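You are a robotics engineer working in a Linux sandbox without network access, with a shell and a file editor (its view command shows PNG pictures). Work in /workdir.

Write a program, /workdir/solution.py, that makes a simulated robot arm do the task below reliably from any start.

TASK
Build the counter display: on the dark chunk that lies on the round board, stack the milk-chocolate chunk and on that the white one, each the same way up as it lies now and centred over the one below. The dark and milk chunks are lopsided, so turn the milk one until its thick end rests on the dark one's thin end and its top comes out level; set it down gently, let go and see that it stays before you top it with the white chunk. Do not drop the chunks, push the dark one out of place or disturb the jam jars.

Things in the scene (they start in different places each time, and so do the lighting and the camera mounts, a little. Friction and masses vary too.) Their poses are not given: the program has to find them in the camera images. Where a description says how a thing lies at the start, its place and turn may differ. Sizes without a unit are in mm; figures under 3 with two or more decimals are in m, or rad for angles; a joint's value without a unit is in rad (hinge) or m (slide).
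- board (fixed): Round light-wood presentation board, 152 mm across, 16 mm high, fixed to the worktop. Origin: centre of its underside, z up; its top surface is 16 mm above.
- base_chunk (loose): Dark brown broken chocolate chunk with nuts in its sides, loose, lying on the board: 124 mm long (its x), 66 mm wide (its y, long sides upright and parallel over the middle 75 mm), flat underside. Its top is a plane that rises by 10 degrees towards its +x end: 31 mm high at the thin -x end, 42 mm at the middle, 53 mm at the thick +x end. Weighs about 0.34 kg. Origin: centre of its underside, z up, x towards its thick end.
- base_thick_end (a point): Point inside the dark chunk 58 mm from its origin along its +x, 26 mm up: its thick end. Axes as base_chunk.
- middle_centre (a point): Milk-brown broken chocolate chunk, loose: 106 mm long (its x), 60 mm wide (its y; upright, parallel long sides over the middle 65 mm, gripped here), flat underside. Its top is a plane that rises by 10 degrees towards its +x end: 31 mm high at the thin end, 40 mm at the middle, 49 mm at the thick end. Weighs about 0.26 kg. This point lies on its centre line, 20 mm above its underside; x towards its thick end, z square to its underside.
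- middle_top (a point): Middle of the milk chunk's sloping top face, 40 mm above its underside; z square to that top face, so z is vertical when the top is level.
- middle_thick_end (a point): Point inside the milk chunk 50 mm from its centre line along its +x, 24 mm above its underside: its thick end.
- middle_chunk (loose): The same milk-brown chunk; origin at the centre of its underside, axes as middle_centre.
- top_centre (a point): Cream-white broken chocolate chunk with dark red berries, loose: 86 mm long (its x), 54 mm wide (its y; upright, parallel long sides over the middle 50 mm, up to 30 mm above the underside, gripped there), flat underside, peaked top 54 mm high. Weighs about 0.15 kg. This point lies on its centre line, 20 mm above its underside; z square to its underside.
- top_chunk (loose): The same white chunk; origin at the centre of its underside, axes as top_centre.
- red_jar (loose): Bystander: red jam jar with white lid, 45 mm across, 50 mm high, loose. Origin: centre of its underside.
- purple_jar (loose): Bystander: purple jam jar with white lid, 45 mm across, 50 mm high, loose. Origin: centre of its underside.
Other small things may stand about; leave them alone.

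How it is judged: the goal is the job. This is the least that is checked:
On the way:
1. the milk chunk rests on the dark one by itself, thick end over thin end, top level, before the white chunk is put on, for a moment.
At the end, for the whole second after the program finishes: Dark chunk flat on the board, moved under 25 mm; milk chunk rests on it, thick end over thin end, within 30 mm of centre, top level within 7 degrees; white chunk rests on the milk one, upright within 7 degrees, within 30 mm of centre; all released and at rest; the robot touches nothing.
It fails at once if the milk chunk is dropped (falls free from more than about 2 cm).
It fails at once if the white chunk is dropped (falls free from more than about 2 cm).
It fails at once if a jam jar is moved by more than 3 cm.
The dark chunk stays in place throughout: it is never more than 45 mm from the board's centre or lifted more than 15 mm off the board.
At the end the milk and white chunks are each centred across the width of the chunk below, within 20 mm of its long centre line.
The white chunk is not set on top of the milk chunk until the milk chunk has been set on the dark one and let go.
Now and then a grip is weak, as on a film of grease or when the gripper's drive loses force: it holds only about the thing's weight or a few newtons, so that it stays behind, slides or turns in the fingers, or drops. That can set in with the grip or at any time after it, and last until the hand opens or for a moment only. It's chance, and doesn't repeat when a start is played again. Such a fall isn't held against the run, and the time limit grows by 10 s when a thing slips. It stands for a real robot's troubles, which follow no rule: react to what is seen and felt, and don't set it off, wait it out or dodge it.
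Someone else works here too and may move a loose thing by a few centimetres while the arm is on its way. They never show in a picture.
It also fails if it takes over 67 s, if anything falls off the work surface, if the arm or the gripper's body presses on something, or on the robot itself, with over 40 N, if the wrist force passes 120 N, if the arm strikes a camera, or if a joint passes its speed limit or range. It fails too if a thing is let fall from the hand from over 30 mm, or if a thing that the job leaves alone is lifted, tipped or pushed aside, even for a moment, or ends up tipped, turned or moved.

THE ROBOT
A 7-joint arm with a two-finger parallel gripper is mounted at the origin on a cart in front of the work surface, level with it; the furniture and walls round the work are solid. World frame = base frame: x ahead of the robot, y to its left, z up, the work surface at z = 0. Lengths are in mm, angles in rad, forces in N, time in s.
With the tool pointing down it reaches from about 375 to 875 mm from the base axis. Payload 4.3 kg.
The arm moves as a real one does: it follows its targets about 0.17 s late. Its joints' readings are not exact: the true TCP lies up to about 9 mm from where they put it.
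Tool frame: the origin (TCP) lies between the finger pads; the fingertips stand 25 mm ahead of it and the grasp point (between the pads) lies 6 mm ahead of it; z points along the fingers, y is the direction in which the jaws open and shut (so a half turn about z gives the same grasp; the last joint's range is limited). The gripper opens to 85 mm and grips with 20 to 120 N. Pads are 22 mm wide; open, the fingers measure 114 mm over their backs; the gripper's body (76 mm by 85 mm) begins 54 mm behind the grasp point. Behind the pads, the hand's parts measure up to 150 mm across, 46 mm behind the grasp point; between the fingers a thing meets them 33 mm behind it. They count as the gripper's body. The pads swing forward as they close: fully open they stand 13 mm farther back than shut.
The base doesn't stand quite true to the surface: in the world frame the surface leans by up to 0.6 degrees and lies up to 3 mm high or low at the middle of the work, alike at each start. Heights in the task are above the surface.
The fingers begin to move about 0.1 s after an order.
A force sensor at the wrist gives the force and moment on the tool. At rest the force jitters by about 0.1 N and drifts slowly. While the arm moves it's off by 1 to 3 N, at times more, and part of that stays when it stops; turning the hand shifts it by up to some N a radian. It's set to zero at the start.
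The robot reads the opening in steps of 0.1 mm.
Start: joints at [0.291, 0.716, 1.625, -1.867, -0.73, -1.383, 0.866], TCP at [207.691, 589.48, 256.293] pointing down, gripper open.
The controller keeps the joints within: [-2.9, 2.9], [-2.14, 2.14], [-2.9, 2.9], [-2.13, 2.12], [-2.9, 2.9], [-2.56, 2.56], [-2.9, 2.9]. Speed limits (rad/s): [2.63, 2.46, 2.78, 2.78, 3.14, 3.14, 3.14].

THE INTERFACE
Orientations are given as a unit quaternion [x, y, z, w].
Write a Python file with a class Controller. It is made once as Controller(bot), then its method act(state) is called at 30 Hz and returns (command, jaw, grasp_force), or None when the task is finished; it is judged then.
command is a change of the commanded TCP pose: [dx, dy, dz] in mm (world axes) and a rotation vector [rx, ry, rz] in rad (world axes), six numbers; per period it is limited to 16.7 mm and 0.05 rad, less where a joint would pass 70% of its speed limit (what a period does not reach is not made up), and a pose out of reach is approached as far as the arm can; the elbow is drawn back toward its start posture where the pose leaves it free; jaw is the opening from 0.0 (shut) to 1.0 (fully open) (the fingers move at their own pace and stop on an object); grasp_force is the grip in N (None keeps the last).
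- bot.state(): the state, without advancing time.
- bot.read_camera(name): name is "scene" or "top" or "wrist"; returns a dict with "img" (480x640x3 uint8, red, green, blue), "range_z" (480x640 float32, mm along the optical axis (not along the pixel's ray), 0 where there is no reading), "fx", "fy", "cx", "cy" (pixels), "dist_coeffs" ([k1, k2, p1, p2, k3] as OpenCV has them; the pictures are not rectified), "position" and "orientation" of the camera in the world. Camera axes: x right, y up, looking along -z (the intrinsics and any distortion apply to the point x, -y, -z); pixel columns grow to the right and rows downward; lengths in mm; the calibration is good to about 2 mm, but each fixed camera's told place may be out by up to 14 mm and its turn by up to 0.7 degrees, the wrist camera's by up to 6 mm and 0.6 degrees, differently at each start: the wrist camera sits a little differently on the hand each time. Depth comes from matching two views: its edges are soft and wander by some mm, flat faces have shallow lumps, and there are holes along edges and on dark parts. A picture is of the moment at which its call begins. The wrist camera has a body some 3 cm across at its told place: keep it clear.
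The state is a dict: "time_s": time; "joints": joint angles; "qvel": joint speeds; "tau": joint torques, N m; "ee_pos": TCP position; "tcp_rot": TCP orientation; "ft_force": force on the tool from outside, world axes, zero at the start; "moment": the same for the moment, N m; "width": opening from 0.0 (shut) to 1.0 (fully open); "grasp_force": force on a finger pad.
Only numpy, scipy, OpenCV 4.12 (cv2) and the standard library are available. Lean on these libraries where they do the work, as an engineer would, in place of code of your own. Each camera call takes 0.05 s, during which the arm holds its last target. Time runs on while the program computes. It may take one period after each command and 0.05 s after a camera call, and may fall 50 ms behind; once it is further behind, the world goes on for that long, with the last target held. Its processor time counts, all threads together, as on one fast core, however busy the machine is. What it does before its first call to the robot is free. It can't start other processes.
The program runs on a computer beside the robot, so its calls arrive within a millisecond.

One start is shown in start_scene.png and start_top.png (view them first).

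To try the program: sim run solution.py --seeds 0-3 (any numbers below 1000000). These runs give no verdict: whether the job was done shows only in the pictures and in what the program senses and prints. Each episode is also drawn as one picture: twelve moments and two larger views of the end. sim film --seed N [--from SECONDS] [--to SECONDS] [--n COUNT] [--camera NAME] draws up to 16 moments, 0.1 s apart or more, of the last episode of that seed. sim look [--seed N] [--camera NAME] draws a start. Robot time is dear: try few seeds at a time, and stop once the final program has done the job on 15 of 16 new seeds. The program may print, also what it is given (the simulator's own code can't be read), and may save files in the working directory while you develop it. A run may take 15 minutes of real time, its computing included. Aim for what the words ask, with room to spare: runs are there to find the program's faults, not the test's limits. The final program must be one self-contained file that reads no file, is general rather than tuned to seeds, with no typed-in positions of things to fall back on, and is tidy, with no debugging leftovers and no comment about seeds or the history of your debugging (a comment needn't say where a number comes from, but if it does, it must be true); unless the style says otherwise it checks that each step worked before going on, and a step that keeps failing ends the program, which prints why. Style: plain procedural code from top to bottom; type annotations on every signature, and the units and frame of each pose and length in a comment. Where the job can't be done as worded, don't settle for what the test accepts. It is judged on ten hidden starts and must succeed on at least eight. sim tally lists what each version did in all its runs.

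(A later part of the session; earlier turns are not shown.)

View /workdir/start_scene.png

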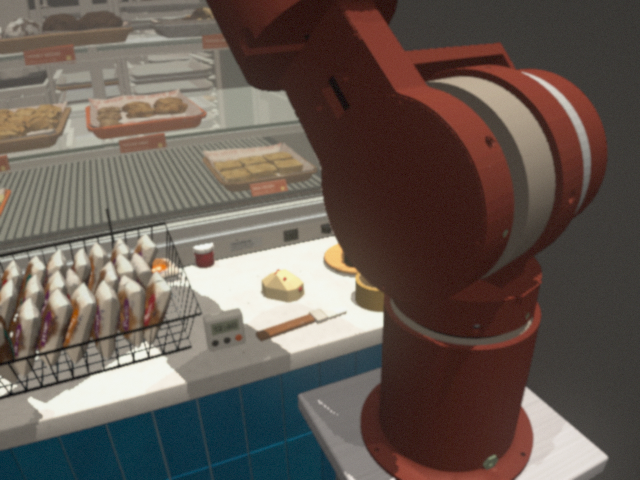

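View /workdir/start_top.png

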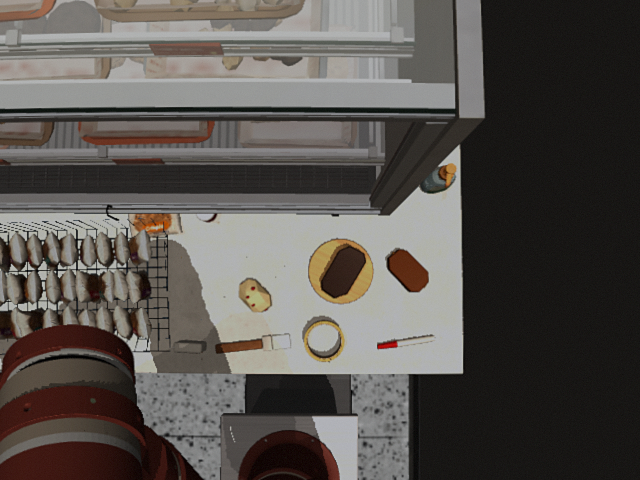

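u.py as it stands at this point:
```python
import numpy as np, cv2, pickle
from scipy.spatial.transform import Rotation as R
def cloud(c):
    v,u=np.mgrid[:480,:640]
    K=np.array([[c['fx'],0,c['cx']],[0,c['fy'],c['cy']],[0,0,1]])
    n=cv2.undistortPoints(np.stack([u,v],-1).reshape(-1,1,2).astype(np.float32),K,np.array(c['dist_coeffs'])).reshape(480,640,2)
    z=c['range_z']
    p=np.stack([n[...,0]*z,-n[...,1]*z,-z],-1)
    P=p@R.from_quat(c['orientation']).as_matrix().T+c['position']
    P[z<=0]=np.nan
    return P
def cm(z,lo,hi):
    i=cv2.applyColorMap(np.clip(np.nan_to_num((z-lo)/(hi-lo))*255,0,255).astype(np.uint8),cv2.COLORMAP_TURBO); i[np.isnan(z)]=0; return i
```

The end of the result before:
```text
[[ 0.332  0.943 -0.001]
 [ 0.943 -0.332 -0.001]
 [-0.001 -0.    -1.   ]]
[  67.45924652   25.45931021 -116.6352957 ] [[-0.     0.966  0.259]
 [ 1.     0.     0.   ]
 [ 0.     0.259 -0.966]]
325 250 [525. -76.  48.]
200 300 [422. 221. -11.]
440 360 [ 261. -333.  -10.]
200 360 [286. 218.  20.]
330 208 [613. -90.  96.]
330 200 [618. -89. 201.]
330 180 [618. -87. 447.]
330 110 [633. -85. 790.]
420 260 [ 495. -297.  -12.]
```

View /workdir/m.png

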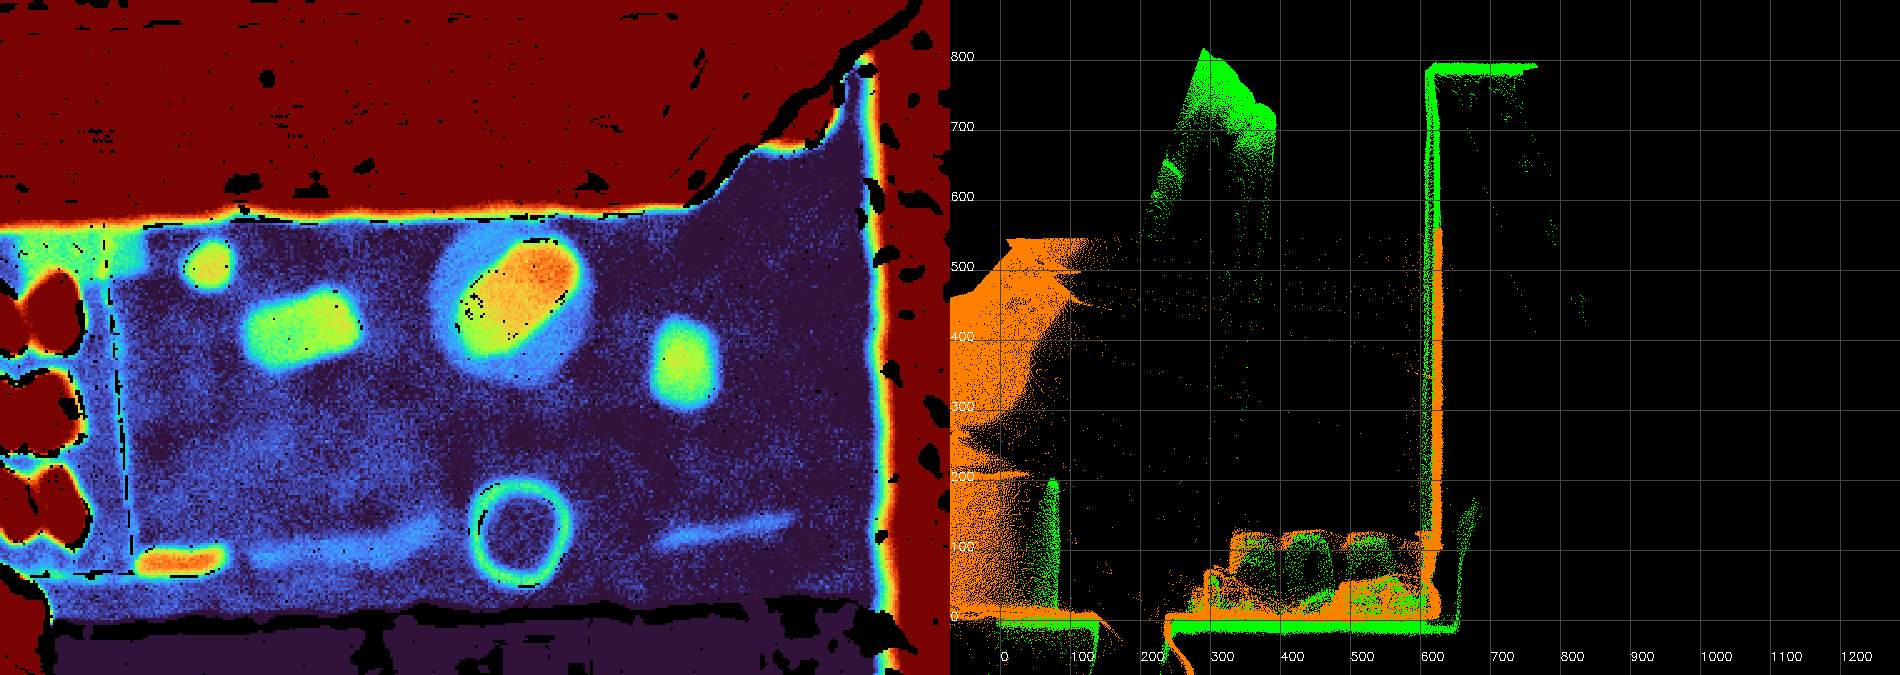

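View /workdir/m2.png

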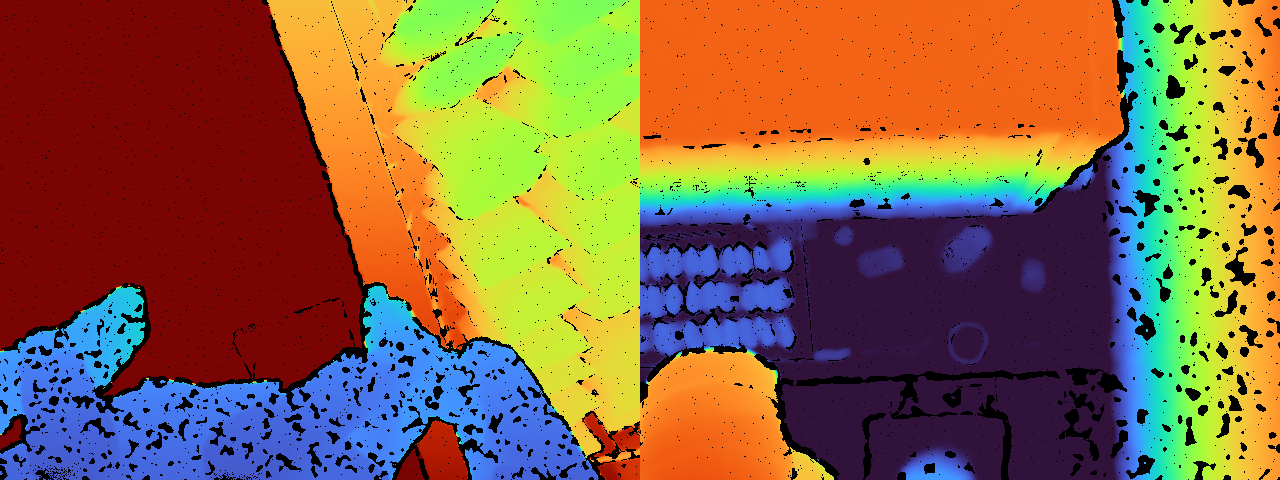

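```bash
cd /workdir; cat > p1.py <<'E'
import numpy as np, pickle, time
from scipy.spatial.transform import Rotation as R
def down(yaw): return R.from_euler('z',yaw)*R.from_euler('x',np.pi)
class Controller:
    def __init__(s,bot):
        s.bot=bot; s.st=bot.state(); s.p=s.st['ee_pos'].copy(); s.r=R.from_quat(s.st['tcp_rot']); s.log=[]; s.shots=[]; s.g=s.run(); s.jaw=1.
    def go(s,p,yaw,T,tilt=0):
        p0=s.p.copy(); y0=s.yaw; t0=s.tilt; n=int(T*30)
        for i in range(1,n+1):
            u=i/n; u=u*u*(3-2*u)
            pp=p0+(np.array(p)-p0)*u; s.yaw=y0+(yaw-y0)*u; s.tilt=t0+(tilt-t0)*u; rr=R.from_euler('y',s.tilt)*down(s.yaw)
            c=np.r_[pp-s.p,(rr*s.r.inv()).as_rotvec()]; s.p=pp; s.r=rr
            yield c
        for i in range(15): yield np.zeros(6)
        print(round(s.st['time_s'],2),p,yaw,s.st['joints'].round(2),s.st['ee_pos'].round(1),(R.from_quat(s.st['tcp_rot'])*s.r.inv()).as_rotvec().round(3),s.st['ft_force'].round(1))
        s.shots.append({n:s.bot.read_camera(n) for n in ('wrist','scene','top')}|{'st':s.st})
    def run(s):
        s.yaw=1.232; s.tilt=0
        yield from s.go([400,200,256],0,2)
        yield from s.go([430,-80,256],-1.57,2)
        yield from s.go([430,-80,200],-2.6,2)
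        yield from s.go([470,-250,200],-1.57,2)
        yield from s.go([470,-250,200],0,2)
        yield from s.go([470,-80,200],1.57,2)
        yield from s.go([470,150,200],1.57,2,-.2)
        yield from s.go([470,-80,180],2.3,2)
        s.jaw=0.
        yield from s.go([470,-80,180],2.3,1)
        pickle.dump((s.log,s.shots),open('d/p1.pkl','wb'))
    def act(s,st):
        s.st=st; s.log.append(st|{'cmd':s.p.copy()})
        c=next(s.g,None)
        return None if c is None else (c,s.jaw,40)
E
sim run p1.py --seeds 4
```

```bash
cd /workdir; for s in $(seq 7 26); do sim look --seed $s --camera top; done | awk '{print $2}' > l.txt; python -c "
import cv2,numpy as np
im=[cv2.imread(f.strip())[170:390,120:500] for f in open('l.txt')]
cv2.imwrite('m.png',np.vstack([np.hstack(im[i*4:i*4+4]) for i in range(5)]))"
```

View /workdir/m.png

```text
seed 4: ran (24.22 s, 0.07 s of it while the program computed)
  peaks (forces smoothed over 0.04 s; joint_speed as a share of its limit): {'wrist_N': 1.26, 'joint_speed': 0.73}
  printed:
    2.5 [400, 200, 256] 0 [ 0.02  0.15  0.67 -2.12 -0.11 -0.91  0.74] [397.1 205.1 255.8] [-0.001  0.001  0.017] [0.  1.6 0. ]
    5.15 [430, -80, 256] -1.57 [-0.21  0.21  0.18 -2.03 -0.05 -0.91  1.54] [427.4 -74.5 256. ] [0.001 0.    0.017] [1.9 2.2 0. ]
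    7.8 [430, -80, 200] -2.6 [-0.06  0.33 -0.01 -2.04  0.01 -0.77  2.52] [427.8 -75.  200.1] [ 0.001 -0.001  0.016] [ 2.5  0.7 -0. ]
    10.45 [470, -250, 200] -1.57 [-0.71  0.4   0.42 -1.93 -0.21 -0.86  1.37] [ 468.4 -245.   200.1] [ 0.001 -0.     0.017] [ 1.6  1.9 -0. ]
    13.1 [470, -250, 200] 0 [-1.02  0.37  0.83 -2.05 -0.36 -0.87 -0.01] [ 467.4 -245.1  200. ] [-0.001  0.001  0.016] [-0.   1.5  0.1]
    15.75 [470, -80, 200] 1.57 [-0.53  0.29  0.6  -2.12 -0.23 -0.79 -1.38] [467.  -75.6 200. ] [-0.001 -0.     0.016] [ 0.1 -0.4  0.2]
    18.4 [470, 150, 200] 1.57 [ 0.43  0.32  0.06 -2.12 -0.22 -0.54 -0.91] [467.  154.3 199.8] [-0.004 -0.     0.015] [ 0.2 -0.5 -0.1]
    21.05 [470, -80, 180] 2.3 [-0.24  0.37  0.24 -2.04 -0.13 -0.74 -2.24] [467.4 -74.4 179.8] [-0.    -0.001  0.017] [ 1.1 -0.5  0.1]
    22.7 [470, -80, 180] 2.3 [-0.24  0.37  0.24 -2.04 -0.13 -0.74 -2.24] [467.4 -75.  179.9] [ 0.    -0.001  0.016] [ 1.  -0.4  0.2]
seed 4 drawn, picture: /workdir/pics/film_2_4.png
1 run
```

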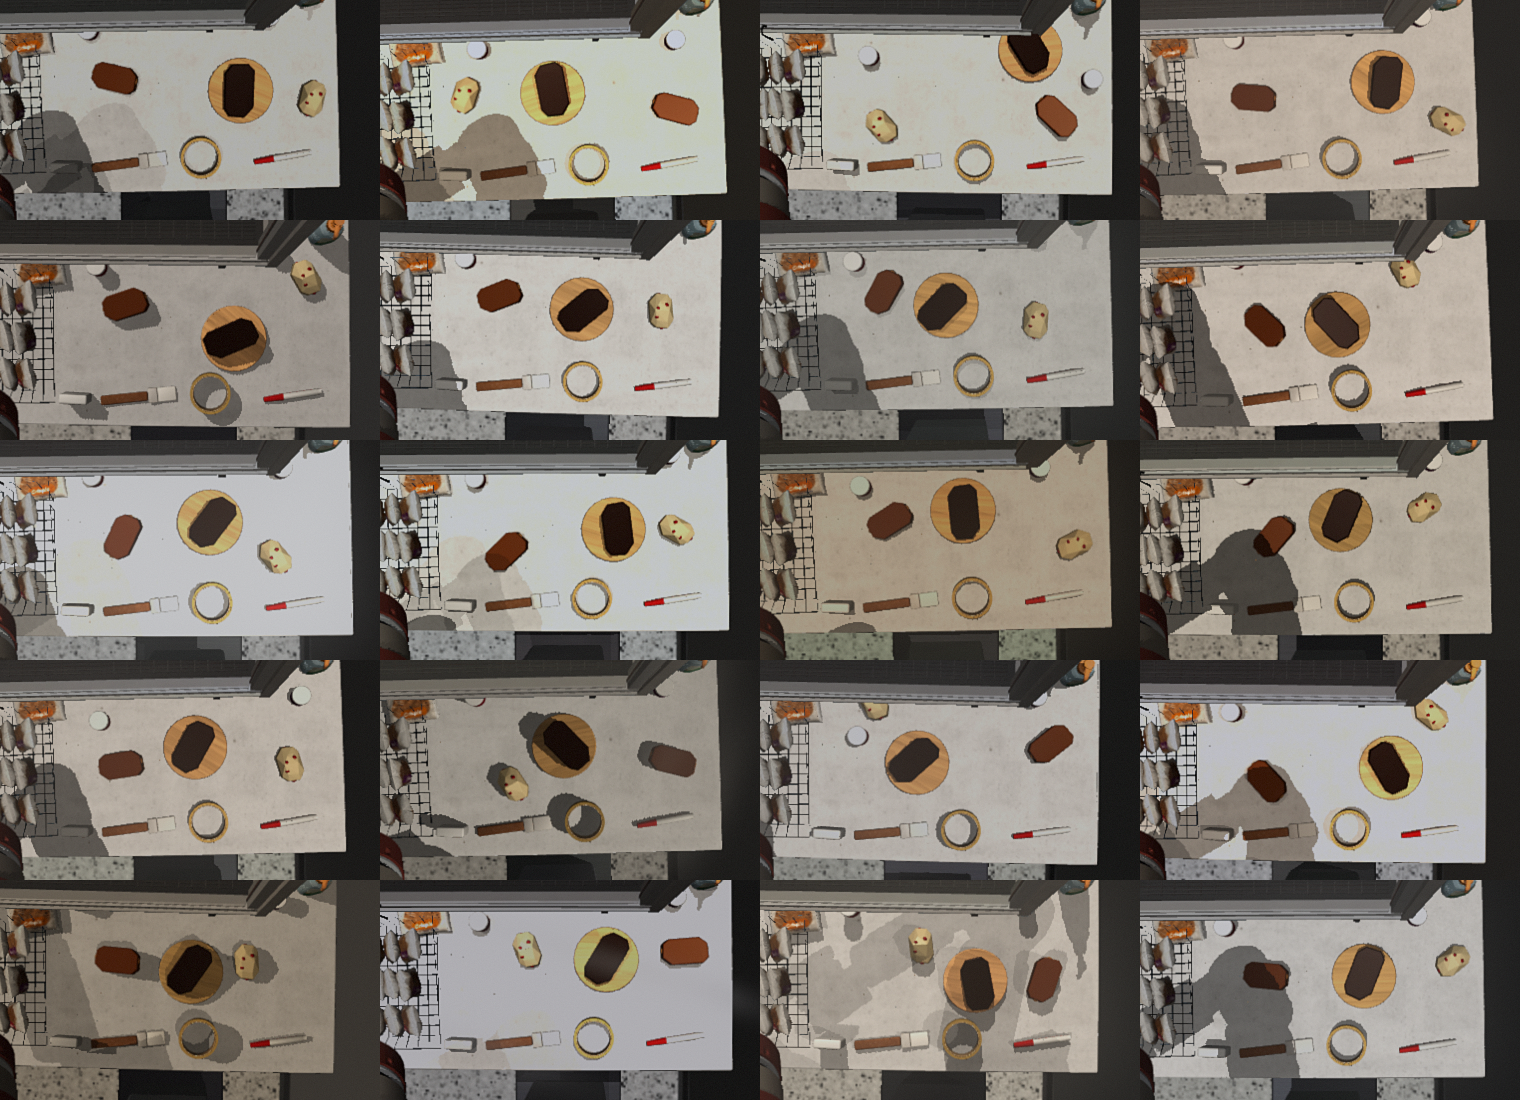

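View /workdir/pics/film_2_4.png

```bash
cd /workdir; python -c "
from u import *
log,sh=pickle.load(open('d/p1.pkl','rb'))
a=[s['wrist']['img'][...,::-1] for s in sh]
cv2.imwrite('m.png',np.vstack([np.hstack(a[i*3:i*3+3]) for i in range(3)]))
a=[cm(cloud(s['wrist'])[...,2],-10,90) for s in sh]
cv2.imwrite('m2.png',np.vstack([np.hstack(a[i*3:i*3+3]) for i in range(3)]))
a=[s['scene']['img'][...,::-1] for s in sh[:8:3]]+[s['top']['img'][...,::-1] for s in sh[:8:3]]
cv2.imwrite('m3.png',np.vstack([np.hstack(a[i*3:i*3+3]) for i in range(2)]))
"
```

View /workdir/m.png

View /workdir/m2.png

View /workdir/m3.png

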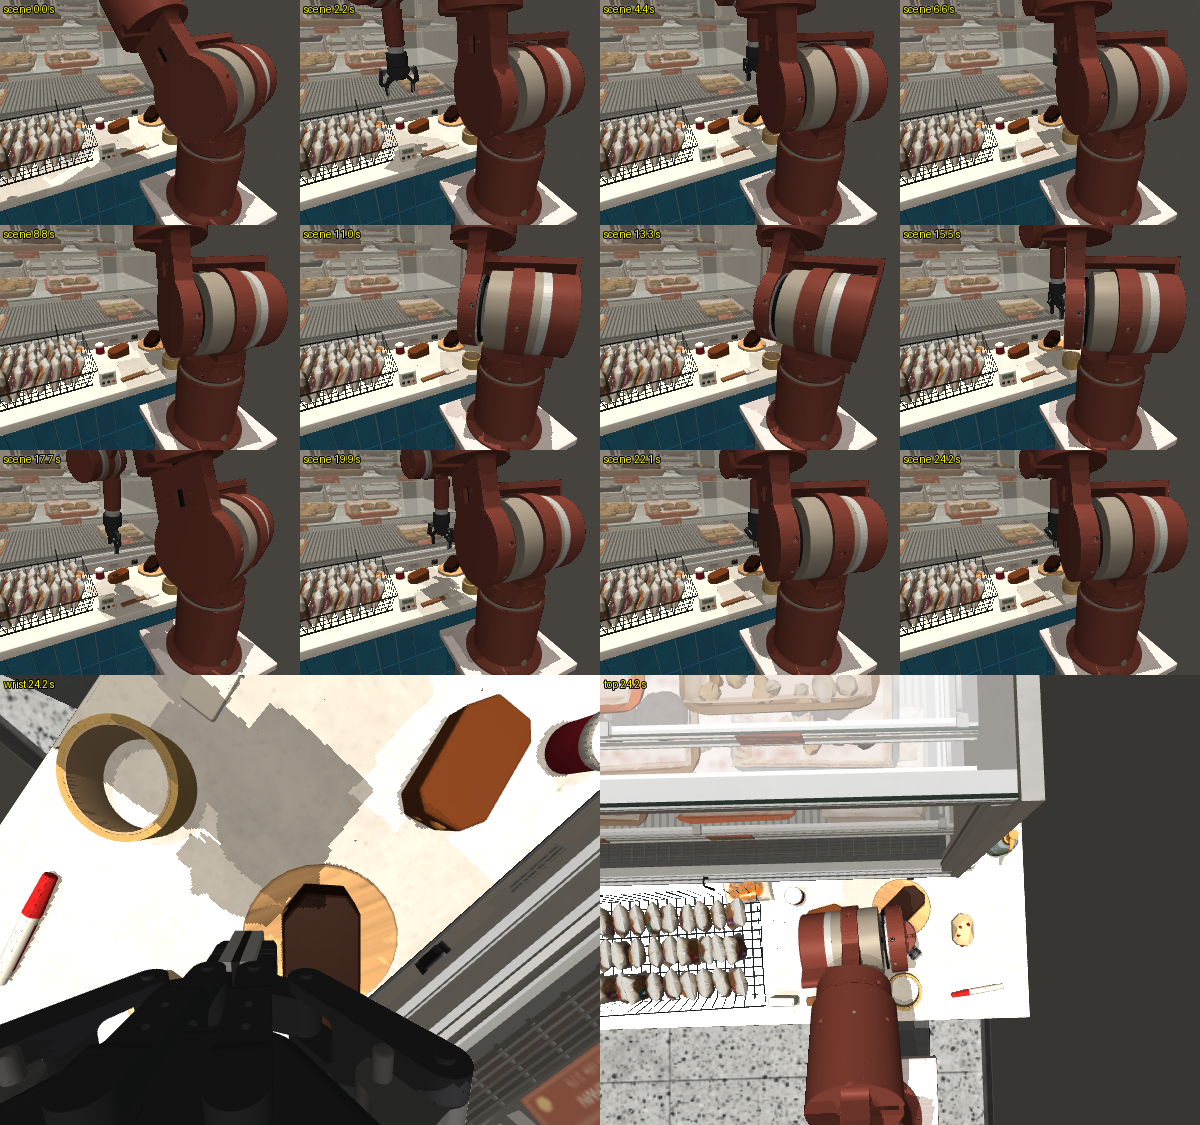

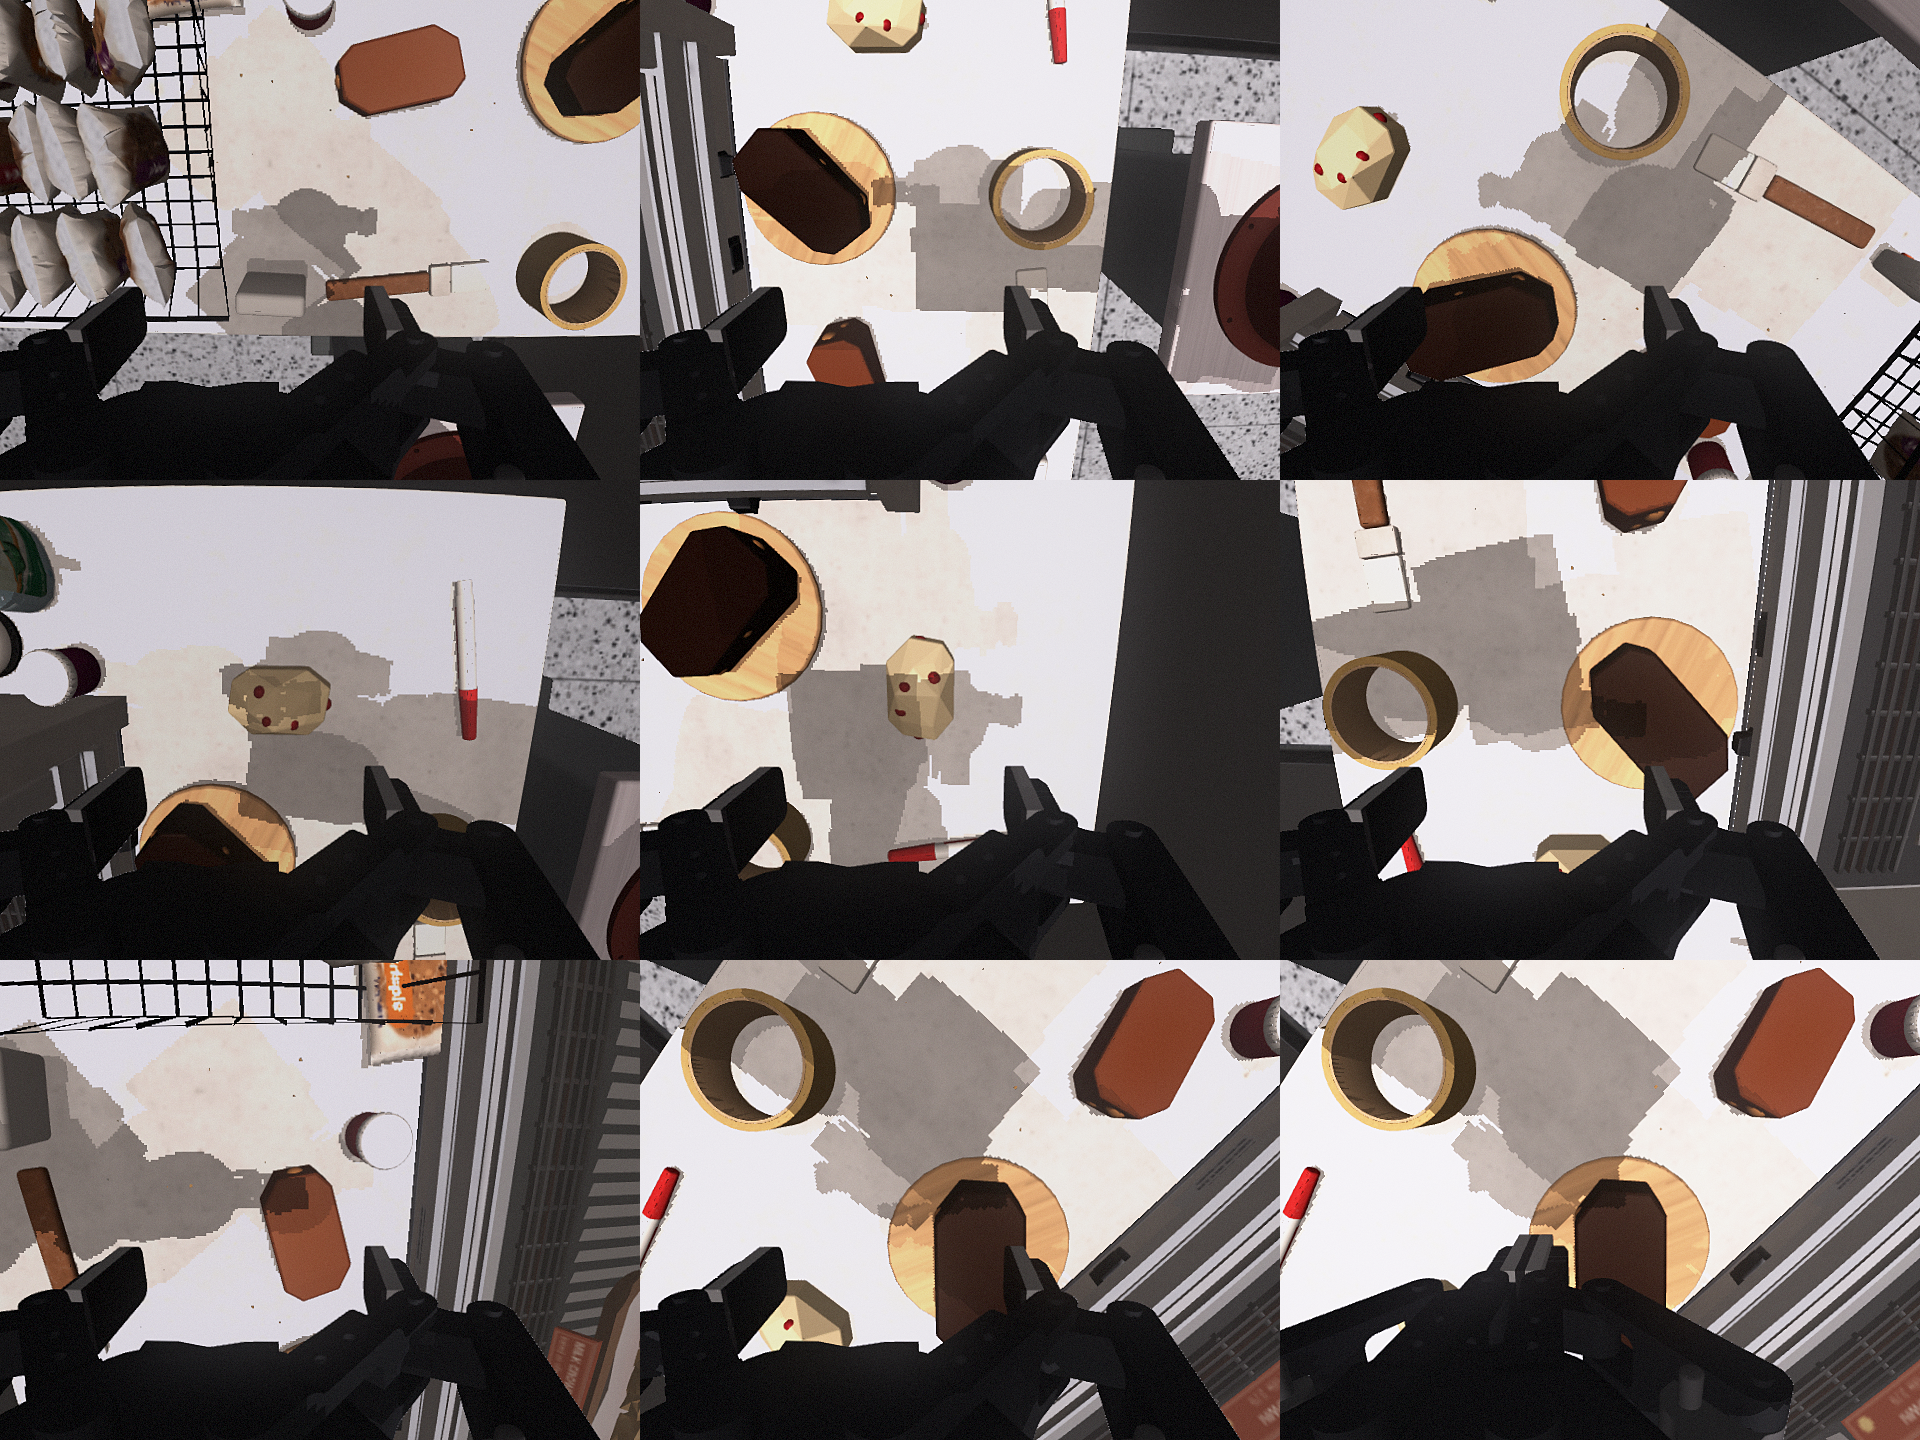

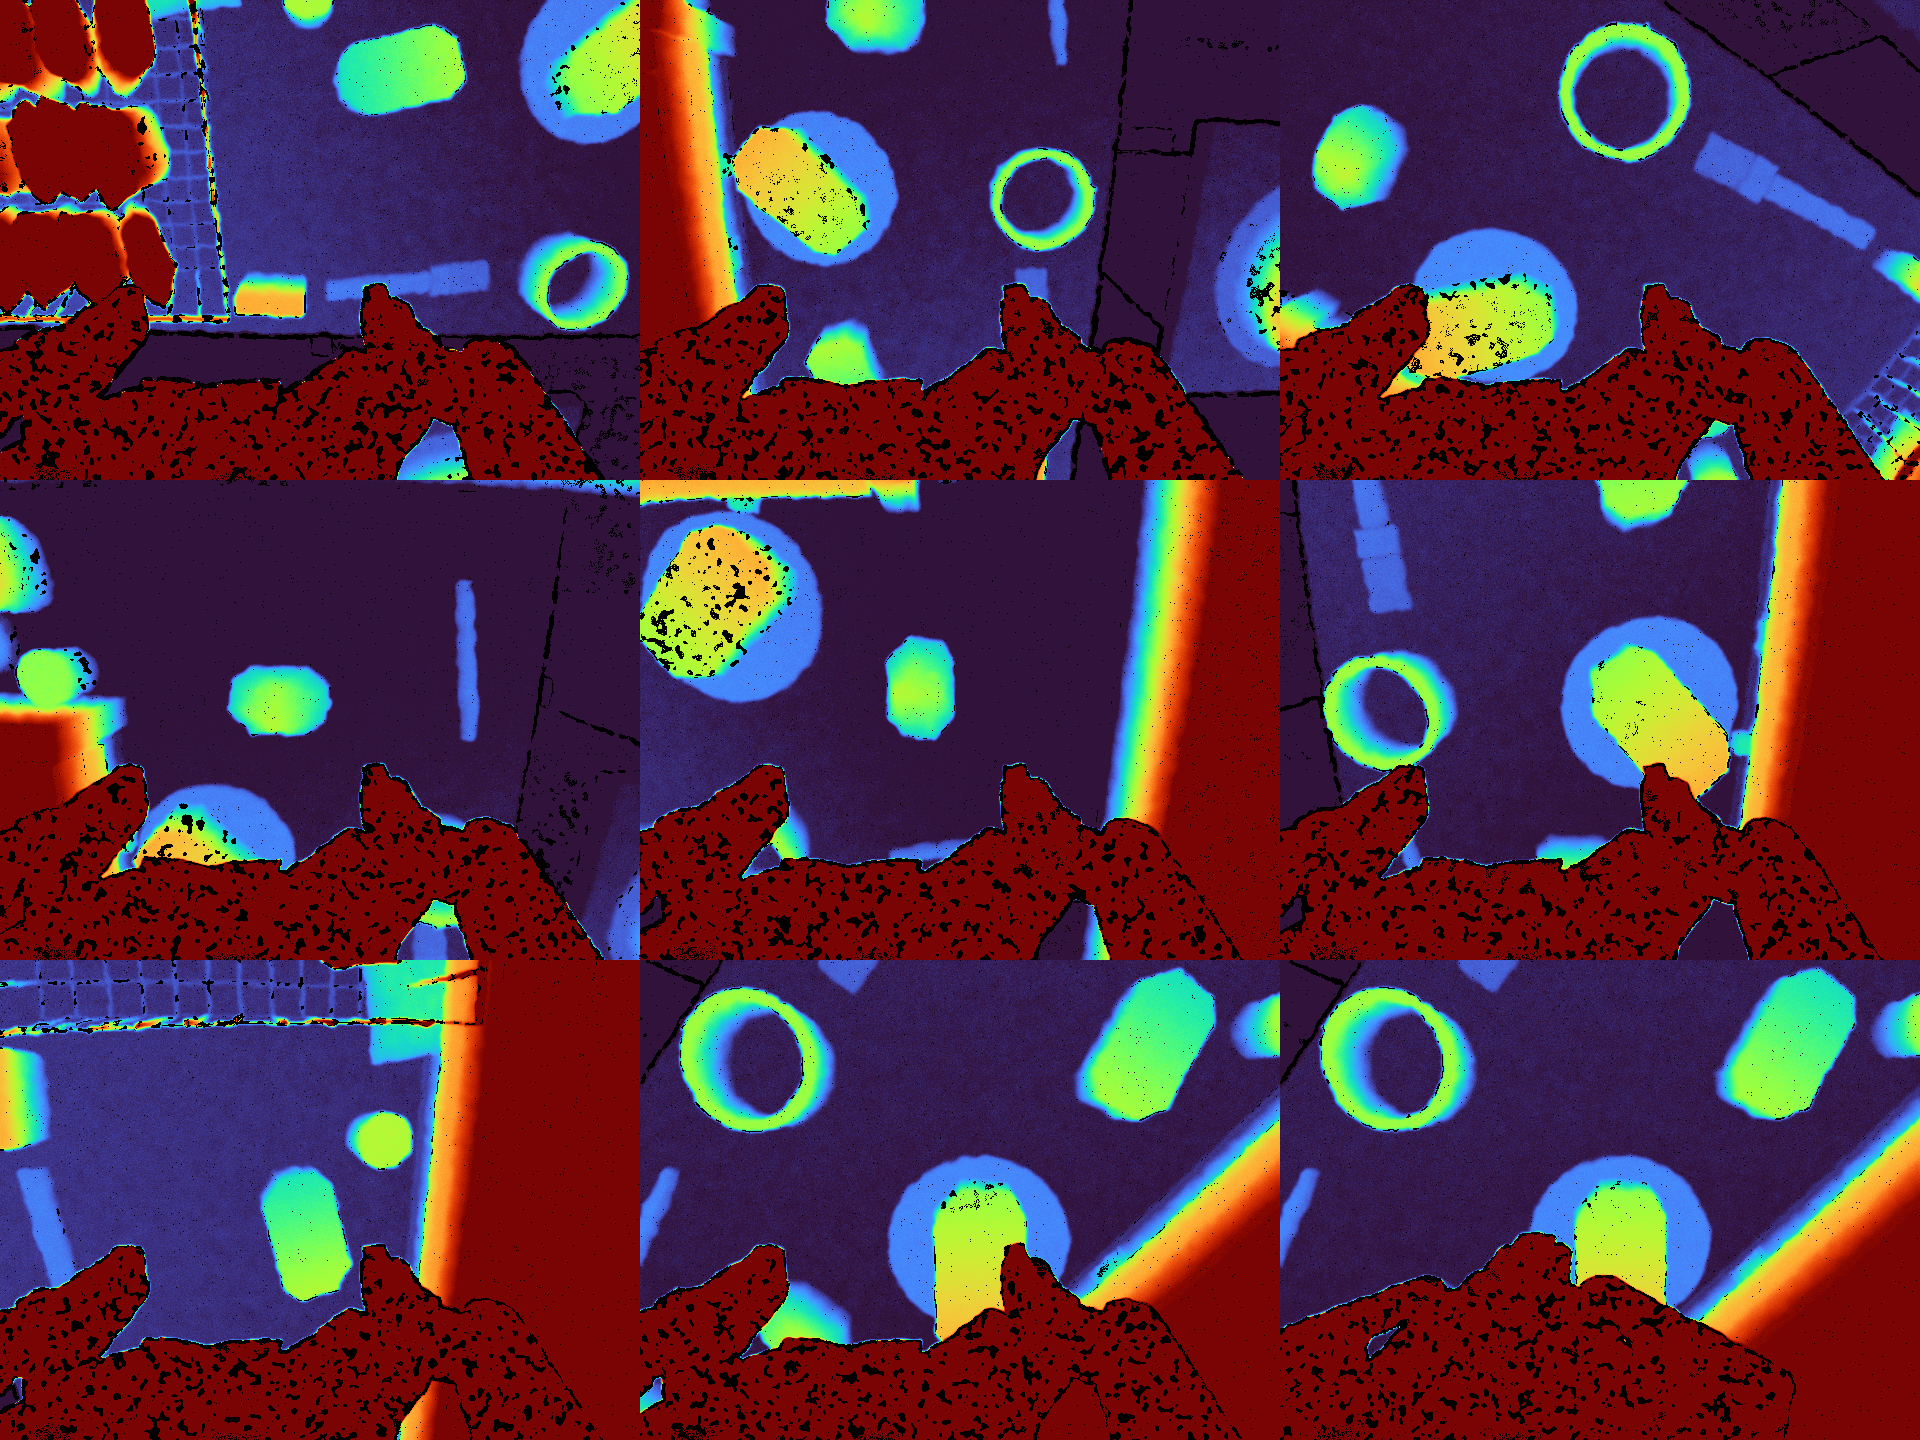

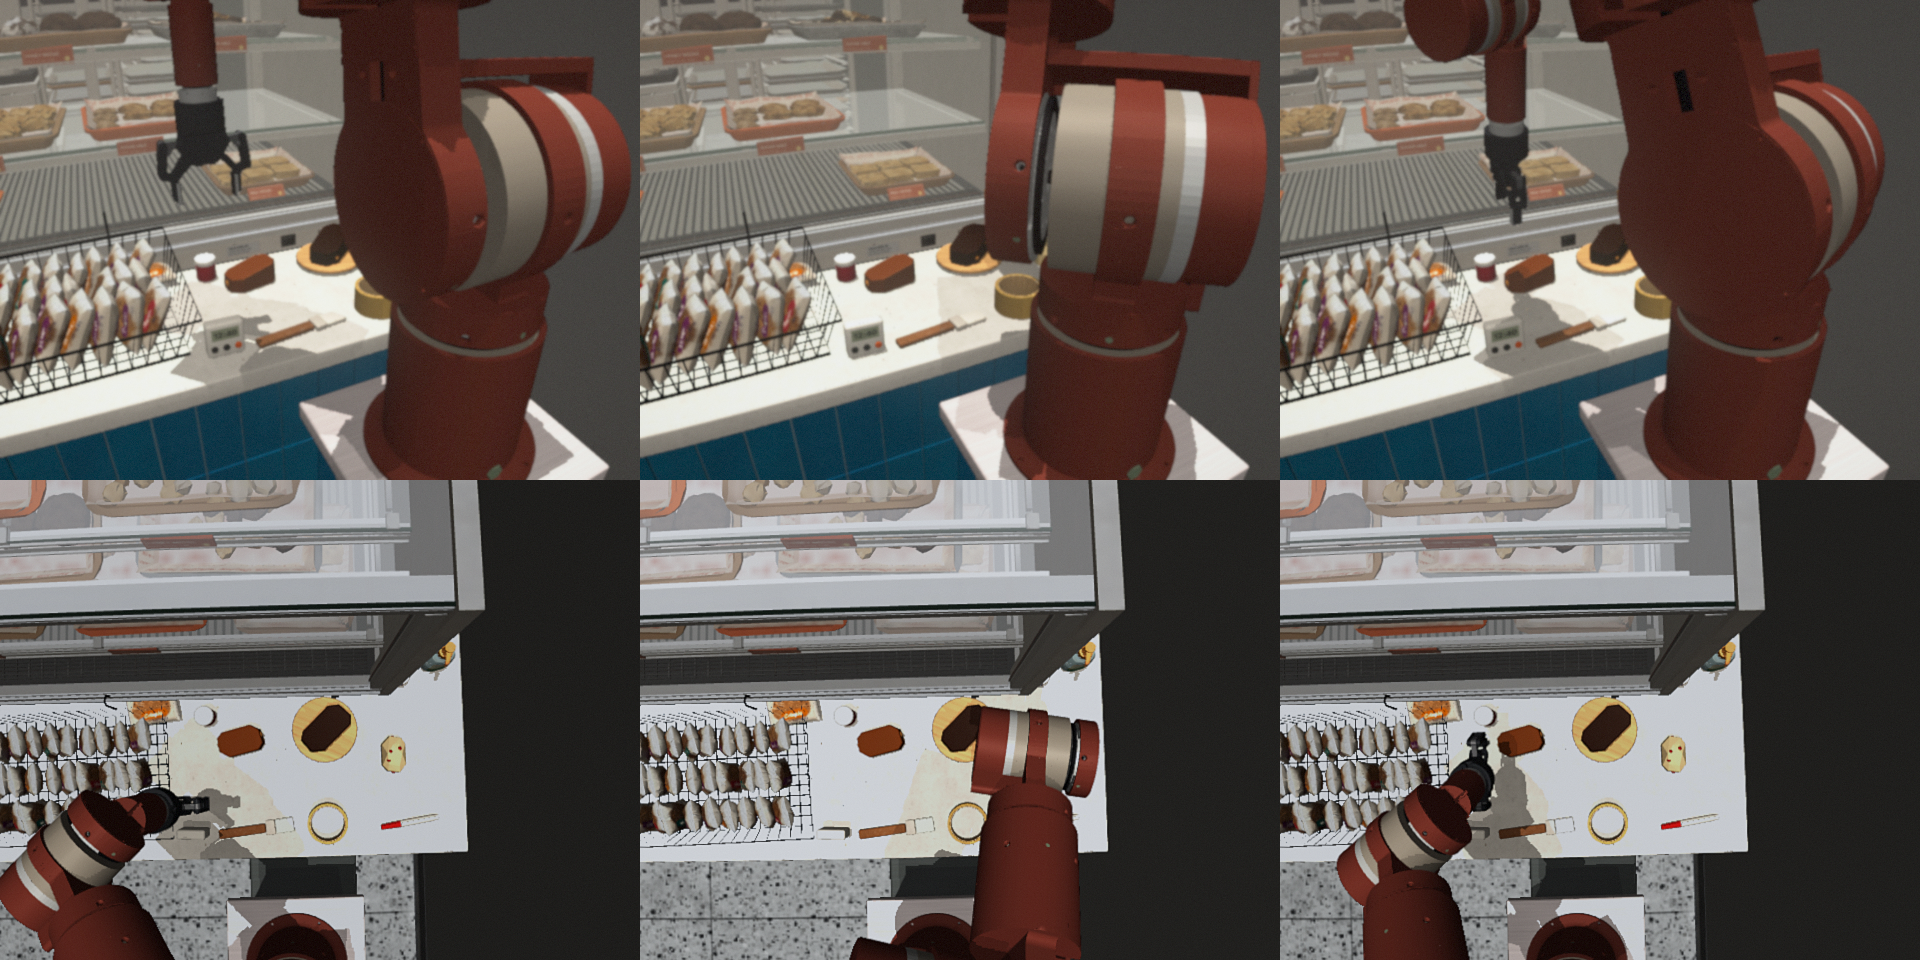

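```bash
cd /workdir; cat > kin.py <<'E'
from u import *
from scipy.optimize import least_squares
log,sh=pickle.load(open('d/p1.pkl','rb'))
L=log[::5]
Q=np.array([s['joints'] for s in L]);P=np.array([s['ee_pos'] for s in L]);RR=R.from_quat([s['tcp_rot'] for s in L])
def fk(x,Q,sg):
    ax=np.array([[0,0,1],[0,1,0],[0,0,1],[0,1,0],[0,0,1],[0,1,0],[0,0,1]])*np.array(sg)[:,None]
    off=np.zeros((8,3)); off[1]=x[0],0,x[1]; off[2]=x[2],x[3],0; off[3]=x[4],0,x[5];off[4]=x[6],x[7],0;off[5]=x[8],0,x[9];off[6]=x[10],x[11],0;off[7]=0,0,x[12]
    r=R.identity(len(Q));p=np.zeros((len(Q),3));fr=[]
    for i in range(7):
        p=p+r.apply(off[i]); r=r*R.from_rotvec(Q[:,i:i+1]*ax[i]); fr.append((p,r))
    return p+r.apply(off[7]), r*R.from_euler('z',x[13]),fr
import itertools
best=[]
for s in itertools.product([1,-1],repeat=5):
    sg=(1,1)+s
    _,r,_=fk(np.zeros(14),Q,sg); e=(r.inv()*RR); best.append(((e*e.mean().inv()).magnitude().mean(),sg,e.mean().as_rotvec()))
best.sort(key=lambda a:a[0]);print(best[:2]);sg=best[0][1]
def res(x):
    p,r,_=fk(x,Q,sg);return np.r_[(p-P).ravel(),300*(r.inv()*RR).as_rotvec().ravel()]
x0=np.zeros(14);x0[[1,5,9,12]]=400;x0[13]=best[0][2][2]
o=least_squares(res,x0);print(o.x.round(2),np.abs(o.fun).max())
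# wrist body in link 5 frame
A=np.zeros((700,2100,3),np.uint8)
for s in sh:
  fr=fk(o.x,s['st']['joints'][None],sg)[2]
  for cam,col in(('top',(0,255,0)),('scene',(0,128,255))):
    C=cloud(s[cam]);im=s[cam]['img'].astype(int);k=np.isfinite(C[...,0])&(C[...,0]<590)&(C[...,2]>180)&(C[...,0]>200)
    p,r=fr[5][0][0],fr[4][1][0]
    W=fr[5][1][0].inv().apply(C[k]-p)
    W=W[(abs(W)<340).all(1)]
    for j,(a,b) in enumerate([(0,1),(0,2),(1,2)]): A[(W[:,b]+350).astype(int),(W[:,a]+350+700*j).astype(int)]=col
for g in range(50,2100,50): cv2.line(A,(g,0),(g,700),(255,255,255) if g%700==350 else (60,60,60));cv2.line(A,(0,g),(2100,g),(255,255,255) if g==350 else (60,60,60))
cv2.imwrite('m.png',A)
C=np.vstack([cloud(s['wrist'])[:270].reshape(-1,3) for s in sh]+[cloud(sh[0]['scene']).reshape(-1,3)[:0]]);C=C[np.isfinite(C[:,0])]
B=np.zeros((1000,1700,3),np.uint8)
k=C[:,2]>8;D=C[k];D=D[np.argsort(D[:,2])];col=cm(D[:,2:3],0,250)[:,0]
u=(500-D[:,1]).astype(int);v=(900-D[:,0]).astype(int);m=(u>=0)&(u<1100)&(v>=0)&(v<1000);B[v[m],u[m]]=col[m]
D=C[(abs(C[:,1])<170)&(C[:,0]>500)&(C[:,0]<690)&(C[:,2]>-10)&(C[:,2]<300)];B[(950-3*D[:,2]).astype(int),(1100+3*(D[:,0]-500)).astype(int)]=255
for g in range(0,1100,100): cv2.line(B,(g,0),(g,1000),(70,70,70));cv2.line(B,(0,g),(1100,g),(70,70,70));cv2.putText(B,str(500-g),(g,990),0,.4,(255,255,255));cv2.putText(B,str(900-g),(0,g),0,.4,(255,255,255))
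for g in range(500,700,20): cv2.line(B,(1100+3*(g-500),0),(1100+3*(g-500),1000),(70,70,70));cv2.putText(B,str(g),(1100+3*(g-500),990),0,.4,(255,255,255))
cv2.imwrite('m2.png',B)
E
python kin.py
```

View /workdir/m.png

View /workdir/m2.png

```text
[(np.float64(9.018890517042755e-16), (1, 1, 1, -1, 1, -1, 1), array([-2.30986847e-17,  1.39512400e-15,  3.14153997e+00])), (np.float64(0.32104801098824026), (1, 1, 1, -1, -1, -1, 1), array([-0.03990667, -0.18457678,  2.91473516]))]
[ -0.   364.65   0.   110.5   -0.   492.11  -0.   -90.    -0.   391.26
   0.   -69.2  347.86   3.14] 4.831690603168681e-13
```

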